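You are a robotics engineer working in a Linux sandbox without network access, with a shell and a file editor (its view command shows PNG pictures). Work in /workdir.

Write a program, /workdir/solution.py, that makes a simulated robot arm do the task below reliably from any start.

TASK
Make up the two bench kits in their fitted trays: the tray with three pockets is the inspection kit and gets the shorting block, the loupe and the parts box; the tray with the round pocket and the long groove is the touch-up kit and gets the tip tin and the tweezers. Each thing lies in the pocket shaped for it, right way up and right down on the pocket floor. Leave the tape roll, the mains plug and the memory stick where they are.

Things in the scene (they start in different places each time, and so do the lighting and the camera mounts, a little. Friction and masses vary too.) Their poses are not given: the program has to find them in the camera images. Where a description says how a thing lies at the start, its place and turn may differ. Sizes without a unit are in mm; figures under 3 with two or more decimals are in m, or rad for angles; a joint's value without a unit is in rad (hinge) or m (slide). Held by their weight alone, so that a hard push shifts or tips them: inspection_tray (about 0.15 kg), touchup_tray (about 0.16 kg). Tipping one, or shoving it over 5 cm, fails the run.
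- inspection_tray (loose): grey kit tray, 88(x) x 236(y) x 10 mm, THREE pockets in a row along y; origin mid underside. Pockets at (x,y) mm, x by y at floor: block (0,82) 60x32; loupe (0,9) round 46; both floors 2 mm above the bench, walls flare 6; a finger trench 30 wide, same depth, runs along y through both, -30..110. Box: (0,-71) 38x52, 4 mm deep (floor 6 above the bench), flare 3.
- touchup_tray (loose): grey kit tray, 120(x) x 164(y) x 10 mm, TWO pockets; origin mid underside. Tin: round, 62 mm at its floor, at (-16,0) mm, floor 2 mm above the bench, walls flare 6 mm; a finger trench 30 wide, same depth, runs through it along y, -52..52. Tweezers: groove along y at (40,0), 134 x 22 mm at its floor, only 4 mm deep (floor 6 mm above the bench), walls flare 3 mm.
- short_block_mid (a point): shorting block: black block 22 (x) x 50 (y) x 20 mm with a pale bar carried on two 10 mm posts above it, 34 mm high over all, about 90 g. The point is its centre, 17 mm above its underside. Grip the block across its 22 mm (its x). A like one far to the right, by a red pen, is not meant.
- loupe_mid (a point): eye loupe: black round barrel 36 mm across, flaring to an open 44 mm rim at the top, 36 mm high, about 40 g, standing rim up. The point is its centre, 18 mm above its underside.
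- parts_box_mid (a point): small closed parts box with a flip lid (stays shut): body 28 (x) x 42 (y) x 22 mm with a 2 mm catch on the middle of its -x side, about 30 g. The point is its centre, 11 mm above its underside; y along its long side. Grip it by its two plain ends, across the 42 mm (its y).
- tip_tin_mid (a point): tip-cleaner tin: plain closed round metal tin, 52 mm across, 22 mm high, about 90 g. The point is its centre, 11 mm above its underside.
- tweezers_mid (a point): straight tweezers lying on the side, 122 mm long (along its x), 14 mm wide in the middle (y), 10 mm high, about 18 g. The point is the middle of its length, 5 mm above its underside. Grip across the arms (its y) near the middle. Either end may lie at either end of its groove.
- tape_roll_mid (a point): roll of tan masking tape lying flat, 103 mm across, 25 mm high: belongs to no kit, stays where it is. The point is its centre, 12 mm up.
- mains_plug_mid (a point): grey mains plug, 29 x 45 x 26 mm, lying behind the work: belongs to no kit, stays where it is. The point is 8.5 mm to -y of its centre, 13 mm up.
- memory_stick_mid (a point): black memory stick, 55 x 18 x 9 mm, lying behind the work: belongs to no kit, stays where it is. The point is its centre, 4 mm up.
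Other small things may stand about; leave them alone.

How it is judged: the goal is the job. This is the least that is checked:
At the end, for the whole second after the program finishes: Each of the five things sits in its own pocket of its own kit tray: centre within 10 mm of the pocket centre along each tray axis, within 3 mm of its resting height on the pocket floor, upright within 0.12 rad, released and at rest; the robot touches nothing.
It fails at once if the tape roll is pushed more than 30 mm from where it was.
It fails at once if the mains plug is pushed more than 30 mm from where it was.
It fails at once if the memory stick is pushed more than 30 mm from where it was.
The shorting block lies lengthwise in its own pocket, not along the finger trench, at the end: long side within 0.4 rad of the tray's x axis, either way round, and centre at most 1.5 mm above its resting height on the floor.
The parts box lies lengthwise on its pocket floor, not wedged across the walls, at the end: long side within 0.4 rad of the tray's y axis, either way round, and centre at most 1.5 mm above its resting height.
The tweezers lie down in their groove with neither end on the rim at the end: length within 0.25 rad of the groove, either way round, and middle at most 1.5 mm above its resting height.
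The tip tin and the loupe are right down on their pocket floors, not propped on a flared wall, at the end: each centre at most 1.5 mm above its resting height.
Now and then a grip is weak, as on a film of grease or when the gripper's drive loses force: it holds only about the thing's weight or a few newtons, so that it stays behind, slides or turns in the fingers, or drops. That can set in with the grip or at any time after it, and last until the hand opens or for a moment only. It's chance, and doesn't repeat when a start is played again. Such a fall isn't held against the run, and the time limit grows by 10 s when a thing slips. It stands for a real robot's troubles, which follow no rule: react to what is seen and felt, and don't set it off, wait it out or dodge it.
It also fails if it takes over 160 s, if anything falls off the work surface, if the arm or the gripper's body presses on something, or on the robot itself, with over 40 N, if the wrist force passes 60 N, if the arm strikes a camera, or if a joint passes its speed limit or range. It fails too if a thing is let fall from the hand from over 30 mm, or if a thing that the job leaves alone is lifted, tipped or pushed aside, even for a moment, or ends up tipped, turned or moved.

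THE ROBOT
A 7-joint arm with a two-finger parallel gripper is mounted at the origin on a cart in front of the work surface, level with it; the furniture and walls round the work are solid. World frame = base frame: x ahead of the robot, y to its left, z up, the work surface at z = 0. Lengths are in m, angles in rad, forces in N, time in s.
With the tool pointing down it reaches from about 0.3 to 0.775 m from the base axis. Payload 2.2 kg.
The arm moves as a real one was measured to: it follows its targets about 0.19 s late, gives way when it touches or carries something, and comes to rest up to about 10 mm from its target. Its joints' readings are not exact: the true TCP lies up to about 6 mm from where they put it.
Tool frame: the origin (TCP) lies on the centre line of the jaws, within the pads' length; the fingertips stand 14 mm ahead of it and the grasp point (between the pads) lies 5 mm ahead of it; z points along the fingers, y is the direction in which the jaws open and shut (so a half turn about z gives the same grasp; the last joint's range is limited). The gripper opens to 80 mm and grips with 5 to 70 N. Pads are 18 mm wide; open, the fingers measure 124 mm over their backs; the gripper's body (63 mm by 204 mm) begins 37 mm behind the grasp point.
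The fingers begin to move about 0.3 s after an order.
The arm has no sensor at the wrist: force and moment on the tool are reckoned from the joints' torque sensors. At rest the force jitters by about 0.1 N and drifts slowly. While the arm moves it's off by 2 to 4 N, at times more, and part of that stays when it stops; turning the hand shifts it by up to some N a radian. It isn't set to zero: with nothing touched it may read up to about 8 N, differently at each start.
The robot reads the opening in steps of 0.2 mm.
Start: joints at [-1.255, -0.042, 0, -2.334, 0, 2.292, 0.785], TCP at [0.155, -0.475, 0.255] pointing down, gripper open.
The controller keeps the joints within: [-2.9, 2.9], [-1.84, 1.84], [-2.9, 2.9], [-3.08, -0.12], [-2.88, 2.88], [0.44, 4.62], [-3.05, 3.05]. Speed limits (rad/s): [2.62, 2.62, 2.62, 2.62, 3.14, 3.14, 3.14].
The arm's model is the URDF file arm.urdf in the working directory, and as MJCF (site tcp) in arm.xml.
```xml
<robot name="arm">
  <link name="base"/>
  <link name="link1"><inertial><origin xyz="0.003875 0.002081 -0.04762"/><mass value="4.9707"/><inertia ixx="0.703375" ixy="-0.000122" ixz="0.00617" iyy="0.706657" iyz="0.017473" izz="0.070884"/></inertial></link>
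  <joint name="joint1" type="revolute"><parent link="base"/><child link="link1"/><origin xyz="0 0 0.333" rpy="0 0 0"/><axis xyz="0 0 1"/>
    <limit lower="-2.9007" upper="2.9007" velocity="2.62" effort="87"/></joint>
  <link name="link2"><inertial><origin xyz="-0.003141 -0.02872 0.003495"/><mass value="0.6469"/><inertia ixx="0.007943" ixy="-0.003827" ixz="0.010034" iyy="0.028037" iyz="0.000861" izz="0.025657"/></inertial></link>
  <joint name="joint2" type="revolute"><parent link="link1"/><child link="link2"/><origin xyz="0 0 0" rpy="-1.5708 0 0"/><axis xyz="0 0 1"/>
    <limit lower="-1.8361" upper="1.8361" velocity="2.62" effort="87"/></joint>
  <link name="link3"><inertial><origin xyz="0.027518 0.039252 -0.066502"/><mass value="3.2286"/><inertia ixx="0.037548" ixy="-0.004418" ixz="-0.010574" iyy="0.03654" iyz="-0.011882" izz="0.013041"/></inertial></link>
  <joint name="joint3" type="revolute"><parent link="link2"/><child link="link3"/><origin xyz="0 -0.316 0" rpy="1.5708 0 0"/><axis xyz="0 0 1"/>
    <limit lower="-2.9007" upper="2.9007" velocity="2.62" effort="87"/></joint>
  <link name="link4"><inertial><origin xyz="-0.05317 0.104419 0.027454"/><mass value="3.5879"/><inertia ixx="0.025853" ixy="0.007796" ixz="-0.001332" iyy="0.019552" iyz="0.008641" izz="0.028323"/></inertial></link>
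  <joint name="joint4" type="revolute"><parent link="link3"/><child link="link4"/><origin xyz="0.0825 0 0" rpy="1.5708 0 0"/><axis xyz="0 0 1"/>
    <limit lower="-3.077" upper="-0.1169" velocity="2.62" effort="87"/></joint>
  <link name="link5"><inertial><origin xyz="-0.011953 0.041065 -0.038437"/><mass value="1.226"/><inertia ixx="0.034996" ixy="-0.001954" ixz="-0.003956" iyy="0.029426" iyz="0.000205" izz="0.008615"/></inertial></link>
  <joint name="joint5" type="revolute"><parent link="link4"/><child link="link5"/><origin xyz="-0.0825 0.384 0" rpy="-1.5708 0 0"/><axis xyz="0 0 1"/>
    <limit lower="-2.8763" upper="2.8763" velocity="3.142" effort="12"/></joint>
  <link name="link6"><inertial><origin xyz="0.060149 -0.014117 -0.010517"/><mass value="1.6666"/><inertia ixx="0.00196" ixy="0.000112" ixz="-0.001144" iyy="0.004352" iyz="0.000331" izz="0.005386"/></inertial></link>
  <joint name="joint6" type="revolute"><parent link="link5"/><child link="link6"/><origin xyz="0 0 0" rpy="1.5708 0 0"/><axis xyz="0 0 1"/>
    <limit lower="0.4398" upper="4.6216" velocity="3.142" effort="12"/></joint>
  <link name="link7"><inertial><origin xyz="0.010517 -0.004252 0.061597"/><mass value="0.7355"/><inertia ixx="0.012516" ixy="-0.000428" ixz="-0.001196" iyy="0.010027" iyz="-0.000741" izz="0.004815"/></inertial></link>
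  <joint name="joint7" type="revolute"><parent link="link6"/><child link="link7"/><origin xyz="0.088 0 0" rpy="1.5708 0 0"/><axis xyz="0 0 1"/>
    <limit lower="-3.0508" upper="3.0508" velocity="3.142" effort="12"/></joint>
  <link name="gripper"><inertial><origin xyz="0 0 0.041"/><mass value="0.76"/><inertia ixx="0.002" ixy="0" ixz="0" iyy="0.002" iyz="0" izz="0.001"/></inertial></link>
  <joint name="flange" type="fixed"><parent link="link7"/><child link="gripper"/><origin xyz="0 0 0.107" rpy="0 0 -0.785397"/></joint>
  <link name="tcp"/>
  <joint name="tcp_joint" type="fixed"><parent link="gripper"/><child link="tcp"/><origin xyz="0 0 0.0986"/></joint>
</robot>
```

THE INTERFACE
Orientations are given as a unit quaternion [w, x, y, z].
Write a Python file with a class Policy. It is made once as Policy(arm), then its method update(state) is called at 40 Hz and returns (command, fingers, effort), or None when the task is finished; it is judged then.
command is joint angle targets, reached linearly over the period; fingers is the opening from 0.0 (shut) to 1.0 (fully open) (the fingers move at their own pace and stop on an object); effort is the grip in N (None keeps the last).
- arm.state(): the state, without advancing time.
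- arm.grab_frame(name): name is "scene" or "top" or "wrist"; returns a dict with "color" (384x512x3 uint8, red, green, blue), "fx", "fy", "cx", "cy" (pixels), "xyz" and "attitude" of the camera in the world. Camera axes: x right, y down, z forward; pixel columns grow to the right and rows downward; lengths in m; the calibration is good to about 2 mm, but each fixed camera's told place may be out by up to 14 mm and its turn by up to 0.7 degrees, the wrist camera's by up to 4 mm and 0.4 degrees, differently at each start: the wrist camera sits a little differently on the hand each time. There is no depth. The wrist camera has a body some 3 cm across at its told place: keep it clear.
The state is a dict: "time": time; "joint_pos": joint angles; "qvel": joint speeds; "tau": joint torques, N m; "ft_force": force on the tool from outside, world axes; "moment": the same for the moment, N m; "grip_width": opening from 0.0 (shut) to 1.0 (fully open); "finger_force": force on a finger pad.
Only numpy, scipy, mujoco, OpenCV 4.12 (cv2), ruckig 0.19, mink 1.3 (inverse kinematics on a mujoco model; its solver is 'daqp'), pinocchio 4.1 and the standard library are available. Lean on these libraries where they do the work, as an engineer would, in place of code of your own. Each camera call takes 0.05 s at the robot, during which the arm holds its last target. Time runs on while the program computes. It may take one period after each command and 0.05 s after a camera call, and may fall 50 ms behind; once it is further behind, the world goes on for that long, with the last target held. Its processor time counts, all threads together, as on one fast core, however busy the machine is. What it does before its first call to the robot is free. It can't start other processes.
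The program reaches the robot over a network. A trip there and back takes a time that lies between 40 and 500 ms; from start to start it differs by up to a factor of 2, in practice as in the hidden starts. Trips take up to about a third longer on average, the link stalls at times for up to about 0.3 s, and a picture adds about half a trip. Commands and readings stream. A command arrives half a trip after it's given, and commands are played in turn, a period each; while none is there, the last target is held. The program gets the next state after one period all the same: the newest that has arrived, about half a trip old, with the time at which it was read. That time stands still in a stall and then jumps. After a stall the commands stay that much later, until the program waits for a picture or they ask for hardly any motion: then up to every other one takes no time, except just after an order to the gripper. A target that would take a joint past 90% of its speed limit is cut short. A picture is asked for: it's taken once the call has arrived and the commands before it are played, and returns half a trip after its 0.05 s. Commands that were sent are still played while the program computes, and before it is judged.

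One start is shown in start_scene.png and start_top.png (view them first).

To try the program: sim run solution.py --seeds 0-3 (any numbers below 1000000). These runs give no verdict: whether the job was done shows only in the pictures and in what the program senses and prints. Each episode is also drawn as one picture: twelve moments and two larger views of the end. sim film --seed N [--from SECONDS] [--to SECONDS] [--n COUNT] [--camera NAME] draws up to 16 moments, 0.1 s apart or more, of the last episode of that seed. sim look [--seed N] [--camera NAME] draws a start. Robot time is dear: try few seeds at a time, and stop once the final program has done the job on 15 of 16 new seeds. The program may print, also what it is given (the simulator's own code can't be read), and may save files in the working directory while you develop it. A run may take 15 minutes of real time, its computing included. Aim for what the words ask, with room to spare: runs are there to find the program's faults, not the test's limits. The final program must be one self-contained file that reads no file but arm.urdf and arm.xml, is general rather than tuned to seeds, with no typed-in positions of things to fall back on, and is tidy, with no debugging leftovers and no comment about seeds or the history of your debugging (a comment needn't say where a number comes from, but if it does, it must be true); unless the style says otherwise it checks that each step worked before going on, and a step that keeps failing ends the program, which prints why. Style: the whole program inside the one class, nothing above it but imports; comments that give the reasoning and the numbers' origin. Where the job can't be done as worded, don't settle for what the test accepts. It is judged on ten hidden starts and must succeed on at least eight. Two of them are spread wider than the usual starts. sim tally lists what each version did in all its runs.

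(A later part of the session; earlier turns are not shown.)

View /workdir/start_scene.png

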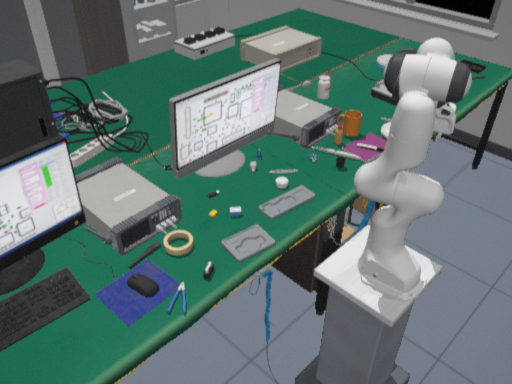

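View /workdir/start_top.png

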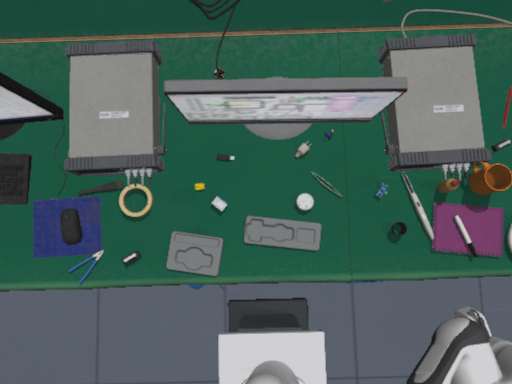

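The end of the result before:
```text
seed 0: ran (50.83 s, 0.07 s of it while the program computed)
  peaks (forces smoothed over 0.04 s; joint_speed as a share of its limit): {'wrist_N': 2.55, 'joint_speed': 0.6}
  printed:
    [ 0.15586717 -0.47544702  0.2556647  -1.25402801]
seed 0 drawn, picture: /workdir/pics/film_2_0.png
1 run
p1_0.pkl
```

```bash
cd /workdir; python -c "import matplotlib" ; cat > an1.py <<'E'
import pickle,numpy as np,mujoco,cv2
from scipy.spatial.transform import Rotation as Rot
np.set_printoptions(precision=4,suppress=True,linewidth=200)
log,fr=pickle.load(open('data/p1_0.pkl','rb'))
m=mujoco.MjModel.from_xml_path('arm.xml');d=mujoco.MjData(m)
def fk(q):
    d.qpos[:]=q;mujoco.mj_kinematics(m,d);return d.site_xpos[0].copy(),d.site_xmat[0].reshape(3,3).copy()
for f in fr:
    if f['name']!='wrist':continue
    p,R=fk(f['st']['joint_pos']);Rc=Rot.from_quat(f['attitude'],scalar_first=True).as_matrix()
    print(f['p'],'err',(p-f['p'][:3])*1e3,'tilt',R[:2,2],'cam',R.T@(f['xyz']-p),Rot.from_matrix(R.T@Rc).as_rotvec(),f['st']['ft_force'])
for i,(st,q,p,g) in enumerate(log):
    if i%8==0 and (i<260 or i>1250): print(round(st['time'],2),p,(fk(st['joint_pos'])[0]-p[:3])*1e3,(st['joint_pos']-q)*1e3,st['ft_force'],round(st['grip_width'],3))
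w=[f['color'][...,::-1] for f in fr if f['name']=='wrist'][1:]
w.append(fr[-1]['color'][...,::-1])
cv2.imwrite('m.png',np.vstack([np.hstack(w[4*r:4*r+4]) for r in range(4)]))
f=fr[0];Rc=Rot.from_quat(f['attitude'],scalar_first=True).as_matrix()
X,Y=np.meshgrid(np.arange(1.0,0.15,-.001),np.arange(.7,-.7,-.001),indexing='ij')
P=(np.stack([X,Y,0*X],-1)-f['xyz'])@Rc
o=cv2.remap(f['color'][...,::-1],(P[...,0]/P[...,2]*f['fx']+f['cx']).astype('f4'),(P[...,1]/P[...,2]*f['fy']+f['cy']).astype('f4'),cv2.INTER_CUBIC)
o[::100]=200;o[:,::100]=200
cv2.imwrite('m0.png',o)
E
python an1.py
```

View /workdir/m.png

View /workdir/m0.png

```text
[ 0.1559 -0.4754  0.2557 -1.254 ] err [-0.0004 -0.0095  0.0011] tilt [ 0.0005 -0.0017] cam [ 0.076   0.0019 -0.0787] [-0.2809 -0.2823  1.5508] [ 2.2021  2.1812 -4.8243]
[ 0.42 -0.3   0.22 -0.  ] err [-1.8944  4.7386  3.3481] tilt [-0.0068  0.0055] cam [ 0.076   0.0019 -0.0787] [-0.2809 -0.2823  1.5508] [-2.8917  0.8628 -6.2096]
[ 0.42 -0.1   0.22 -0.  ] err [ 4.2011 -0.2948  0.7987] tilt [-0.0193  0.0029] cam [ 0.076   0.0019 -0.0787] [-0.2809 -0.2822  1.5508] [-3.8563  0.9035 -6.1   ]
[ 0.42  0.1   0.22 -0.  ] err [-2.4441 -0.9462  0.5914] tilt [-0.0142 -0.0051] cam [ 0.076   0.0019 -0.0787] [-0.2809 -0.2822  1.5508] [-2.0443  0.2249 -6.0483]
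[0.42 0.3  0.22 0.  ] err [ 0.0547 -0.9924  0.648 ] tilt [0.0136 0.0102] cam [ 0.076   0.0019 -0.0787] [-0.2809 -0.2823  1.5508] [-3.6842 -0.3563 -3.6129]
[ 0.42  0.3   0.1  -0.  ] err [-1.251  -1.6947  0.8432] tilt [-0.011  -0.0051] cam [ 0.076   0.0019 -0.0787] [-0.2809 -0.2823  1.5509] [-4.4264  1.9407 -4.8902]
[ 0.5   0.15  0.1  -0.  ] err [-2.0545 -2.1829  4.2372] tilt [-0.0016 -0.0006] cam [ 0.076   0.0019 -0.0787] [-0.2808 -0.2823  1.5508] [-3.2922  0.0967 -6.3877]
[0.5  0.15 0.1  1.57] err [-1.9112 -2.1224  4.3442] tilt [-0.0013 -0.0005] cam [ 0.076   0.0019 -0.0787] [-0.2809 -0.2823  1.5508] [-2.8097 -7.1231 -7.1739]
[ 0.5   0.15  0.1  -1.57] err [-2.1575 -2.1909  3.7702] tilt [-0.0024 -0.0008] cam [ 0.076   0.0019 -0.0787] [-0.2809 -0.2823  1.5508] [ 3.8109  3.8509 -6.6768]
[ 0.45 -0.05  0.1  -0.  ] err [ 4.9058 -0.569  -2.0309] tilt [-0.018   0.0012] cam [ 0.076   0.0019 -0.0787] [-0.2809 -0.2823  1.5508] [-4.713   2.7697 -5.04  ]
[ 0.55 -0.05  0.1  -0.  ] err [-0.3354 -1.9006  2.1235] tilt [ 0.0178 -0.001 ] cam [ 0.076   0.0019 -0.0787] [-0.2808 -0.2823  1.5508] [-3.1334  0.9059 -5.9077]
[ 0.55 -0.2   0.1  -0.  ] err [-0.7308  0.2491  3.2045] tilt [ 0.0173 -0.0061] cam [ 0.076   0.0019 -0.0787] [-0.2809 -0.2823  1.5508] [-3.467   1.3847 -6.4723]
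[ 0.4  -0.35  0.1  -0.  ] err [ 4.3289 -2.3005 -1.2446] tilt [-0.0113  0.0107] cam [ 0.076   0.0019 -0.0787] [-0.2809 -0.2823  1.5508] [-2.5181  0.3375 -4.6653]
[ 0.406 -0.344  0.1   -0.   ] err [ 2.0541 -2.586   2.1917] tilt [-0.0081  0.0078] cam [ 0.076   0.0019 -0.0787] [-0.2809 -0.2823  1.5508] [-3.884   1.6977 -5.3348]
[ 0.406 -0.344  0.1   -0.   ] err [ 2.0707 -2.5833  2.1973] tilt [-0.008   0.0078] cam [ 0.076   0.0019 -0.0787] [-0.2809 -0.2823  1.5508] [-3.9493  1.7215 -5.3444]
[ 0.406 -0.344  0.1   -0.   ] err [ 2.0602 -2.5705  2.1888] tilt [-0.0081  0.0078] cam [ 0.076   0.0019 -0.0787] [-0.2809 -0.2823  1.5508] [-3.8421  1.7207 -5.2318]
0.0 [ 0.1559 -0.4754  0.2557 -1.254 ] [-0.0137 -0.0091  0.0019] [-1.1336 -0.7382  1.1084 -1.3203  0.0098  2.291   0.0325] [ 2.4252  2.8391 -4.6392] 0.999
0.77 [ 0.1656 -0.469   0.2543 -1.2077] [-9.7533 -6.4878  1.3149] [-23.7987   5.5678   1.1034  10.0621   0.0187  -2.7551  23.616 ] [ 2.1784  2.3481 -4.8165] 0.999
0.97 [ 0.2068 -0.4416  0.2488 -1.0122] [-48.758  -33.1212   6.8814] [-119.5113   23.7866    2.9451   48.0691    0.0117  -22.528   119.3314] [ 1.6564  2.6785 -5.7029] 0.999
1.17 [ 0.2688 -0.4004  0.2404 -0.7178] [-88.1578 -64.0258  13.0965] [-225.9525   24.5273    5.7346   68.8687    0.0158  -47.6204  209.3733] [-1.0128  2.6005 -4.4861] 0.999
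1.37 [ 0.332  -0.3584  0.2319 -0.4178] [-95.6896 -71.9799  13.7047] [-257.6323   -9.4585   12.7181   34.0586    0.0183  -60.6646  246.3015] [-0.7461  3.6736 -6.3909] 0.999
1.57 [ 0.3893 -0.3204  0.2241 -0.1458] [-86.8123 -62.4492  15.4412] [-232.0748  -65.1975   18.7401  -30.2281    0.0111  -49.5524  256.66  ] [-2.2815  3.1194 -5.9491] 0.999
1.77 [ 0.4173 -0.3018  0.2204 -0.013 ] [-57.3097 -33.06    14.2102] [-142.4683  -85.2601   19.4752  -62.9076   -0.0013  -28.6287  187.4512] [-1.9081  2.3039 -6.2426] 0.999
1.97 [ 0.42 -0.3   0.22 -0.  ] [-17.739   -0.164    8.1391] [-40.3221 -50.0945  19.4693 -38.0797   0.0143 -17.6092  87.0424] [-1.8019  3.1025 -5.5796] 0.999
2.17 [ 0.42 -0.3   0.22 -0.  ] [-1.5955  8.8462  4.0529] [ -7.3098 -20.7079  19.461  -12.2529   0.0164 -17.1074  39.1775] [-2.6606  2.3159 -6.3848] 0.999
2.37 [ 0.42 -0.3   0.22 -0.  ] [-1.5848  5.5859  3.1369] [ -7.2379 -13.8562  14.193   -6.022    0.0188 -17.1027  21.7966] [-3.8986  0.6144 -6.9353] 0.999
2.57 [ 0.42 -0.3   0.22 -0.  ] [-1.895   4.7509  3.3478] [ -7.2397 -13.8281  12.5265  -5.4796   0.0207 -17.0923  18.2393] [-3.305   1.0645 -6.2407] 0.999
2.77 [ 0.42 -0.3   0.22 -0.  ] [-1.8842  4.7376  3.3641] [ -7.2424 -13.8288  12.5259  -5.4413  -0.0134 -17.0911  17.8854] [-3.1649  1.14   -6.4192] 0.999
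2.97 [ 0.42 -0.3   0.22 -0.  ] [-1.9031  4.7398  3.3439] [ -7.2602 -13.8154  12.5257  -5.4706  -0.0132 -17.1051  17.8323] [-3.1831  0.9713 -6.1774] 0.999
3.38 [ 0.42   -0.2999  0.22   -0.    ] [-1.8794  4.6233  3.3639] [ -7.4322 -13.6417  12.5386  -5.1966   0.0009 -17.1499  17.6354] [-2.9779  0.7869 -6.346 ] 0.999
3.58 [ 0.42  -0.285  0.22  -0.   ] [ -1.887  -10.2952   3.3543] [-31.3639   8.9646  12.5338  24.1682   0.0253 -23.9428  -6.3133] [-3.1474  0.9249 -6.3442] 0.999
3.77 [ 0.42   -0.2321  0.22   -0.    ] [ -1.1259 -62.0305   3.3307] [-119.9844   83.1887   12.5288  117.2964    0.0121  -42.9037  -97.5901] [-3.5811 -0.7103 -5.778 ] 0.999
3.98 [ 0.42   -0.1599  0.22   -0.    ] [   4.7359 -112.1993   -0.7078] [-218.6284  158.5618   12.531   195.4488   -0.0034  -55.556  -212.2175] [-2.9808 -1.3636 -5.8345] 0.999
4.17 [ 0.42   -0.1114  0.22   -0.    ] [ 12.0974 -96.9863  -4.5243] [-203.2615  145.6268   13.2284  163.3479    0.0176  -45.5052 -203.0889] [-2.9453 -0.3839 -5.9188] 0.999
4.38 [ 0.42 -0.1   0.22 -0.  ] [ 12.9703 -35.4333  -2.7053] [-86.2151  78.8727  17.2822  87.7546   0.0087 -36.4066 -89.0442] [-2.8908  2.6415 -4.3967] 0.999
4.58 [ 0.42 -0.1   0.22 -0.  ] [ 7.7675 -0.3385 -0.0169] [-13.2067  31.2275  17.339   40.475    0.0313 -31.7471 -16.3686] [-3.3688  1.9949 -6.2343] 0.999
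4.78 [ 0.42 -0.1   0.22 -0.  ] [4.6164 1.214  0.8689] [ -8.3749  18.4743  14.2607  28.3456   0.0037 -29.5997  -9.2928] [-3.5245  0.1165 -5.6122] 0.999
4.97 [ 0.42 -0.1   0.22 -0.  ] [ 4.204  -0.2762  0.7967] [ -8.3602  18.3543  10.5117  27.9159   0.0066 -29.0578  -9.2834] [-3.8584  0.9955 -6.5668] 0.999
5.17 [ 0.42 -0.1   0.22 -0.  ] [ 4.2067 -0.2957  0.8041] [ -8.3676  18.3444  10.4728  27.9188   0.0197 -29.035   -9.2871] [-4.0177  0.9154 -6.159 ] 0.999
5.38 [ 0.42 -0.1   0.22 -0.  ] [ 4.1987 -0.2918  0.7894] [ -8.3694  18.3622  10.4818  27.9002   0.0055 -29.0283  -9.2769] [-3.9157  0.9664 -6.1332] 0.999
5.58 [ 0.42 -0.1   0.22 -0.  ] [ 4.1954 -0.3033  0.7925] [ -8.387   18.3556  10.4709  27.9035   0.0091 -29.0412  -9.2833] [-3.829   0.8525 -6.2822] 0.999
5.98 [ 0.42   -0.0966  0.22   -0.    ] [ 4.2001 -3.6825  0.8026] [-16.0102  20.5601  10.4715  30.3171  -0.0043 -29.209  -16.8815] [-4.0013  0.7789 -6.1106] 0.999
6.18 [ 0.42   -0.0633  0.22   -0.    ] [  4.1726 -36.9977   0.766 ] [-92.5299  38.7332  10.4538  49.7655   0.0322 -30.5754 -93.4623] [-3.6884  0.7615 -6.1529] 0.999
6.38 [ 0.42    0.0044  0.22   -0.    ] [  4.6708 -94.6661  -0.2067] [-229.8414   50.7058   10.4729   59.887     0.0321  -30.9659 -228.9341] [-3.3483 -1.6987 -4.3219] 0.999
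6.58 [ 0.42    0.0693  0.22   -0.    ] [   7.0219 -111.2131   -1.0593] [-271.3079   22.1522   10.5508   27.0651    0.0227  -28.8867 -270.9512] [-3.6128  0.0622 -5.3785] 0.999
6.78 [ 0.42   0.098  0.22  -0.   ] [  6.4938 -64.3283  -0.0732] [-164.0865   -1.2107   14.5226    4.1176   -0.0025  -26.1403 -165.8576] [-4.1796  0.0881 -4.5519] 0.999
6.98 [ 0.42  0.1   0.22 -0.  ] [ -0.4637 -11.7489   0.2937] [-41.3673  -2.5688  15.9166   2.6478   0.0124 -21.6708 -45.5178] [-4.4239  2.5168 -6.4887] 0.999
7.18 [ 0.42  0.1   0.22 -0.  ] [-3.1397  1.4944  0.4927] [ -9.849   -2.5647  15.8911   2.9594   0.0093 -20.7812 -11.2478] [-3.3744  1.7656 -4.4428] 0.999
7.38 [ 0.42  0.1   0.22 -0.  ] [-2.552  -0.5672  0.5813] [ -9.8499  -2.5729  10.5766   3.1601   0.0212 -20.7883 -11.0044] [-2.7213 -0.011  -5.6183] 0.999
34.59 [ 0.404 -0.35   0.1   -0.   ] [ 1.3182 -1.2713 -1.2122] [ -2.373   10.111    2.0093  17.8173   0.0159 -22.8964   3.8509] [-2.8099  0.4749 -4.5882] 0.999
34.79 [ 0.406 -0.35   0.1   -0.   ] [-0.6879 -1.268  -1.2271] [ -4.8143   6.9872   2.0056  12.3875   0.0039 -20.6167   1.4277] [-2.7927  0.627  -4.4081] 0.999
34.99 [ 0.406 -0.35   0.1   -0.   ] [-0.5145 -1.0909 -1.2229] [ -4.3654   6.9905   2.0159  12.384    0.0266 -20.5317   1.396 ] [-2.6387  0.9803 -4.8367] 0.999
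35.19 [ 0.406 -0.35   0.1   -0.   ] [ 0.041  -0.4866 -1.2055] [ -2.8195   6.9769   2.0022  12.3914   0.0018 -20.4439   1.4219] [-3.0617  0.863  -5.704 ] 0.999
35.39 [ 0.406 -0.35   0.1   -0.   ] [ 0.1163 -0.4044 -1.1966] [ -2.6302   6.9562   2.0185  12.3809   0.0147 -20.4262   1.4097] [-3.199   0.5325 -5.7561] 0.999
35.59 [ 0.406  -0.3496  0.1    -0.    ] [ 0.1111 -0.8199 -1.1969] [ -3.2179   7.5137   2.0134  13.3405   0.0068 -20.828    0.8333] [-3.3366  0.3303 -5.7385] 0.999
35.79 [ 0.406 -0.348  0.1   -0.   ] [ 0.129  -2.4035 -1.2045] [ -5.4532   9.708    2.0241  17.0913   0.0294 -22.3836  -1.415 ] [-3.3663  0.4912 -5.6863] 0.999
35.99 [ 0.406 -0.348  0.1   -0.   ] [ 0.5968 -1.8463 -1.197 ] [ -4.08     9.6718   2.0097  17.0585   0.0081 -22.3904  -1.4321] [-3.2103  0.4371 -4.1731] 0.999
36.19 [ 0.406 -0.348  0.1   -0.   ] [ 1.0399 -1.3429 -1.1879] [ -2.8401   9.6587   2.0191  17.0588   0.0087 -22.3671  -1.4373] [-2.3147  0.6282 -3.7556] 0.999
36.39 [ 0.406 -0.348  0.1   -0.   ] [ 1.0322 -1.3407 -1.1956] [ -2.838    9.6684   2.0105  17.0558   0.0273 -22.3841  -1.4167] [-2.3947  0.5702 -3.9206] 0.999
36.59 [ 0.406  -0.3463  0.1    -0.    ] [ 1.0438 -2.996  -1.1988] [ -5.1942  11.9343   2.0247  20.9482   0.0208 -24.0206  -3.7828] [-2.4936  0.7331 -3.7934] 0.999
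36.79 [ 0.406 -0.346  0.1   -0.   ] [ 1.1156 -3.251  -1.1948] [ -5.4852  12.3784   2.0379  21.7227   0.0036 -24.3362  -4.2618] [-2.6097  0.628  -3.804 ] 0.999
36.99 [ 0.406 -0.346  0.1   -0.   ] [ 1.7625 -2.4927 -1.2003] [ -3.6039  12.3887   2.0165  21.7212   0.0096 -24.3296  -4.2793] [-2.2315  0.9341 -4.6509] 0.999
37.19 [ 0.406 -0.346  0.1   -0.   ] [ 1.9339 -2.2931 -1.1986] [ -3.1093  12.3868   2.0119  21.7254   0.0286 -24.3386  -4.2554] [-2.2955  0.5793 -4.5172] 0.999
37.39 [ 0.406 -0.346  0.1   -0.   ] [ 1.9456 -2.2986 -1.1969] [ -3.1022  12.4055   2.0116  21.7599   0.0147 -24.341   -4.2927] [-2.404   0.2886 -4.6782] 0.999
37.59 [ 0.406 -0.344  0.1   -0.   ] [ 1.9329 -4.2942 -1.2008] [ -5.958   15.0791   1.9991  26.3441   0.0158 -26.2499  -7.1186] [-2.142   0.2544 -4.4686] 0.999
37.79 [ 0.406 -0.344  0.1   -0.   ] [ 2.2208 -3.9402 -1.2057] [ -5.1312  15.0737   2.0209  26.3235   0.0136 -26.2582  -7.1235] [-2.6305  0.0116 -4.3512] 0.999
37.99 [ 0.406 -0.344  0.1   -0.   ] [ 2.7913 -3.2651 -1.2087] [ -3.4695  15.0817   2.0079  26.3363   0.0196 -26.2944  -7.1476] [-2.9572  0.9297 -5.1381] 0.999
38.18 [ 0.406 -0.344  0.1   -0.   ] [ 2.8507 -3.2126 -1.196 ] [ -3.3439  15.0664   2.027   26.3454   0.0141 -26.2789  -7.1302] [-3.1267  0.6117 -5.0508] 0.999
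38.39 [ 0.406  -0.344   0.1008 -0.    ] [ 2.8309 -3.215  -2.0299] [ -3.3672  17.03     2.0228  26.5079   0.0267 -24.5197  -7.1269] [-2.892   0.5618 -5.0167] 0.999
38.59 [ 0.406 -0.344  0.102 -0.   ] [ 2.8357 -3.2299 -3.1924] [ -3.3491  19.8045   1.9922  26.7571   0.0247 -21.9371  -7.1292] [-2.8421  0.4114 -5.0173] 0.999
38.79 [ 0.406 -0.344  0.102 -0.   ] [ 3.1603 -3.4861 -2.2673] [ -3.3531  18.0971   2.0225  26.7792   0.032  -21.9219  -7.1276] [-2.6955  0.021  -5.848 ] 0.999
38.99 [ 0.406 -0.344  0.102 -0.   ] [ 3.3922 -3.6928 -1.5395] [ -3.3572  16.7364   2.015   26.7777   0.0242 -21.9492  -7.1226] [-2.4698  1.4787 -5.7642] 0.999
39.19 [ 0.406 -0.344  0.102 -0.   ] [ 3.3953 -3.7015 -1.5146] [ -3.3487  16.6867   1.9999  26.7752   0.0132 -21.9602  -7.116 ] [-2.5006  1.6482 -5.7735] 0.999
39.39 [ 0.406  -0.344   0.1039 -0.    ] [ 3.3998 -3.6977 -3.4279] [ -3.3595  21.2188   2.0195  27.1611   0.0198 -17.8227  -7.1346] [-2.5709  1.8178 -5.7262] 0.999
39.59 [ 0.406 -0.344  0.104 -0.   ] [ 3.4761 -3.7632 -3.2863] [ -3.3462  20.9963   2.0073  27.1653   0.0083 -17.5988  -7.1259] [-2.3986  1.8089 -5.5934] 0.999
39.79 [ 0.406 -0.344  0.104 -0.   ] [ 3.8866 -4.1355 -2.0012] [ -3.3682  18.6034   1.9981  27.1583   0.0215 -17.5838  -7.1213] [-2.9798  1.7566 -4.309 ] 0.999
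39.99 [ 0.406 -0.344  0.104 -0.   ] [ 3.9412 -4.1777 -1.6793] [ -3.3571  17.8808   1.9938  26.976    0.0188 -17.6186  -7.1318] [-2.7387  2.2538 -4.8743] 0.999
40.19 [ 0.406  -0.344   0.1041 -0.    ] [ 3.882  -4.1154 -1.8596] [ -3.3635  18.1634   2.0152  26.8218   0.0233 -17.3466  -7.1238] [-2.9091  2.1969 -5.0527] 0.999
40.39 [ 0.406 -0.344  0.106 -0.   ] [ 3.8721 -4.1211 -3.7435] [ -3.3676  22.5985   2.001   27.1544   0.0129 -13.255   -7.1397] [-3.0642  2.1017 -5.1109] 0.999
40.59 [ 0.406 -0.344  0.106 -0.   ] [ 4.1174 -4.323  -2.9739] [ -3.3628  21.1451   2.0062  27.119    0.0107 -13.2524  -7.1343] [-2.5165  2.7261 -5.2527] 0.999
40.79 [ 0.406 -0.344  0.106 -0.   ] [ 4.2928 -4.476  -1.9105] [ -3.3797  18.7557   2.0185  26.4849   0.0042 -13.2545  -7.1254] [-3.5396  2.7353 -5.1539] 0.999
40.99 [ 0.406 -0.344  0.106 -0.   ] [ 4.1909 -4.3681 -1.8487] [ -3.3499  18.3098   2.0179  25.9705   0.022  -13.2261  -7.1219] [-4.1136  2.683  -4.8032] 0.999
41.19 [ 0.406  -0.344   0.1047 -0.    ] [ 4.1307 -4.3183 -0.6424] [ -3.3494  15.3436   2.0167  25.609    0.0031 -16.0147  -7.1308] [-3.8345  2.6941 -5.0384] 0.999
41.39 [ 0.406 -0.344  0.104 -0.   ] [ 4.0902 -4.2833  0.0551] [ -3.3529  13.6081   2.02    25.3653   0.0157 -17.6147  -7.1316] [-3.87    2.6948 -4.8967] 0.999
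41.59 [ 0.406 -0.344  0.104 -0.   ] [ 3.5687 -3.8088 -0.4453] [ -3.3408  13.6149   2.0495  23.946    0.0102 -17.6038  -7.123 ] [-3.8589  2.9301 -5.5201] 0.999
41.79 [ 0.406 -0.344  0.104 -0.   ] [ 3.4152 -3.728  -0.5621] [ -3.3596  13.6071   2.0018  23.5986   0.0106 -17.5956  -7.1232] [-4.1194  3.1415 -5.5438] 0.999
41.99 [ 0.406 -0.344  0.104 -0.   ] [ 3.4132 -3.7165 -0.5705] [ -3.3751  13.6142   2.0279  23.588    0.0315 -17.606   -7.1395] [-3.9779  3.1636 -5.464 ] 0.999
42.19 [ 0.406 -0.344  0.102 -0.   ] [ 3.4159 -3.7154  1.4207] [ -3.362    8.9061   2.0206  23.2054   0.0238 -21.9357  -7.126 ] [-3.9281  3.0703 -5.6674] 0.999
42.39 [ 0.406 -0.344  0.102 -0.   ] [ 3.2137 -3.5403  1.2432] [ -3.3604   8.8798   2.0229  22.6625   0.0316 -21.9526  -7.146 ] [-3.8471  2.7724 -5.2643] 0.999
42.59 [ 0.406 -0.344  0.102 -0.   ] [ 2.756  -3.1786  0.8296] [ -3.3792   8.8907   2.0052  21.4964   0.006  -21.9532  -7.1304] [-3.4315  1.7003 -4.5242] 0.999
42.79 [ 0.406 -0.344  0.102 -0.   ] [ 2.7456 -3.131   0.8032] [ -3.3333   8.8884   2.0134  21.4168   0.0106 -21.9511  -7.1154] [-3.1661  1.6961 -4.7987] 0.999
42.98 [ 0.406  -0.344   0.1016 -0.    ] [ 2.729  -3.145   1.2047] [ -3.3699   7.9287   2.0103  21.3222   0.0074 -22.8181  -7.102 ] [-3.1931  1.729  -4.6041] 0.999
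43.19 [ 0.406 -0.344  0.1   -0.   ] [ 2.7316 -3.1469  2.8037] [ -3.3597   4.1346   2.0015  20.9865   0.0054 -26.2688  -7.1165] [-3.1902  1.8365 -4.6597] 0.999
43.39 [ 0.406 -0.344  0.1   -0.   ] [ 2.3087 -2.7629  2.3987] [ -3.3618   4.1483   2.0342  19.8475   0.0231 -26.2709  -7.1257] [-3.4672  2.3219 -5.3889] 0.999
43.59 [ 0.406 -0.344  0.1   -0.   ] [ 2.0648 -2.5715  2.1866] [ -3.3611   4.136    2.0137  19.2199   0.0023 -26.2702  -7.1209] [-3.8641  2.08   -5.2701] 0.999
43.79 [ 0.406 -0.344  0.1   -0.   ] [ 2.0765 -2.5621  2.1905] [ -3.3351   4.1339   2.0147  19.2322   0.008  -26.288   -7.127 ] [-3.8437  1.9985 -5.1374] 0.999
43.88 [ 0.406 -0.344  0.1   -0.   ] [ 2.0702 -2.5626  2.187 ] [ -3.3505   4.1354   2.0214  19.2252   0.0057 -26.2912  -7.1311] [-3.7856  1.9154 -5.1284] 0.999
44.19 [ 0.406 -0.344  0.1   -0.   ] [ 2.0752 -2.5671  2.1941] [ -3.3485   4.1273   2.0186  19.2311   0.0166 -26.2822  -7.1257] [-3.757   1.9575 -5.2186] 0.999
44.39 [ 0.406 -0.344  0.1   -0.   ] [ 2.0647 -2.5723  2.1917] [ -3.3528   4.1223   2.0044  19.212    0.0124 -26.2638  -7.1296] [-3.7888  1.8149 -5.3381] 0.986
44.59 [ 0.406 -0.344  0.1   -0.   ] [ 2.0665 -2.5656  2.1861] [ -3.3559   4.1372   2.0178  19.2273   0.013  -26.2987  -7.1209] [-3.7242  1.8834 -5.1348] 0.763
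44.79 [ 0.406 -0.344  0.1   -0.   ] [ 2.0669 -2.578   2.2015] [ -3.3723   4.1072   2.0172  19.2187   0.0142 -26.2712  -7.1307] [-3.9393  1.872  -5.2171] 0.606
44.99 [ 0.406 -0.344  0.1   -0.   ] [ 2.0761 -2.5596  2.1944] [ -3.3446   4.1159   2.0259  19.2094   0.018  -26.2624  -7.1353] [-3.8636  1.7857 -5.3142] 0.599
45.19 [ 0.406 -0.344  0.1   -0.   ] [ 2.073  -2.5767  2.1934] [ -3.3617   4.1324   2.0167  19.2286   0.0006 -26.2484  -7.1273] [-3.8461  1.5864 -5.3067] 0.599
45.61 [ 0.406 -0.344  0.1   -0.   ] [ 2.0706 -2.5652  2.1892] [ -3.3381   4.1287   2.0061  19.2143   0.0267 -26.2627  -7.1333] [-4.0133  1.6497 -5.3647] 0.599
45.81 [ 0.406 -0.344  0.1   -0.   ] [ 2.0652 -2.5802  2.1911] [ -3.3669   4.1386   2.0084  19.2421  -0.0065 -26.2919  -7.1487] [-3.9323  1.6996 -5.3475] 0.599
46.01 [ 0.406 -0.344  0.1   -0.   ] [ 2.0745 -2.5555  2.1872] [ -3.3399   4.1308   2.0257  19.2164   0.0075 -26.2816  -7.1158] [-3.9346  1.849  -5.3392] 0.59
46.2 [ 0.406 -0.344  0.1   -0.   ] [ 2.0621 -2.5648  2.1854] [ -3.3571   4.1301   2.0149  19.2116   0.0186 -26.2877  -7.1212] [-3.9273  1.7105 -5.3297] 0.385
46.41 [ 0.406 -0.344  0.1   -0.   ] [ 2.0506 -2.5823  2.1853] [ -3.3751   4.1343   1.9969  19.2163  -0.0042 -26.2816  -7.142 ] [-4.0318  1.7396 -5.4106] 0.302
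46.61 [ 0.406 -0.344  0.1   -0.   ] [ 2.0827 -2.5595  2.1948] [ -3.3599   4.1242   2.0468  19.2234   0.0307 -26.2632  -7.1121] [-3.9742  1.6792 -5.4982] 0.3
46.81 [ 0.406 -0.344  0.1   -0.   ] [ 2.0544 -2.5764  2.184 ] [ -3.3608   4.1363   1.995   19.2164   0.0105 -26.2841  -7.1228] [-3.9371  1.7303 -5.3141] 0.3
47.01 [ 0.406 -0.344  0.1   -0.   ] [ 2.082  -2.5725  2.2012] [ -3.3483   4.1218   2.0188  19.2388   0.02   -26.2651  -7.1284] [-3.9466  1.7329 -5.4165] 0.3
47.41 [ 0.406 -0.344  0.1   -0.   ] [ 2.0717 -2.5741  2.1929] [ -3.3612   4.1309   2.0163  19.2277   0.0353 -26.2609  -7.133 ] [-3.9702  1.7119 -5.2448] 0.3
47.62 [ 0.406 -0.344  0.1   -0.   ] [ 2.0635 -2.5691  2.1813] [ -3.3578   4.1427   2.012   19.2108   0.008  -26.2527  -7.1437] [-3.9392  1.684  -5.3302] 0.3
47.82 [ 0.406 -0.344  0.1   -0.   ] [ 2.073  -2.5835  2.2065] [ -3.3651   4.1086   2.0096  19.2338   0.0265 -26.2663  -7.1244] [-3.9778  1.6821 -5.3381] 0.195
48.02 [ 0.406 -0.344  0.1   -0.   ] [ 2.0746 -2.5821  2.1969] [ -3.3573   4.1326   2.0066  19.24     0.0141 -26.2528  -7.1246] [-3.7711  1.7337 -5.3981] 0.009
48.22 [ 0.406 -0.344  0.1   -0.   ] [ 2.0659 -2.5862  2.1936] [ -3.3745   4.1353   2.0077  19.2369   0.0089 -26.2615  -7.1282] [-3.9425  1.712  -5.3266] 0.007
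48.42 [ 0.406 -0.344  0.1   -0.   ] [ 2.0728 -2.5652  2.1881] [ -3.3491   4.1373   2.0191  19.2285   0.0154 -26.2796  -7.1403] [-3.9683  1.6423 -5.3279] 0.007
48.62 [ 0.406 -0.344  0.1   -0.   ] [ 2.0831 -2.5542  2.1923] [ -3.335    4.1271   2.0329  19.2239  -0.0023 -26.276   -7.13  ] [-3.9298  1.5771 -5.2807] 0.007
Traceback (most recent call last):
  File "<string>", line 1, in <module>
    import matplotlib
ModuleNotFoundError: No module named 'matplotlib'
```

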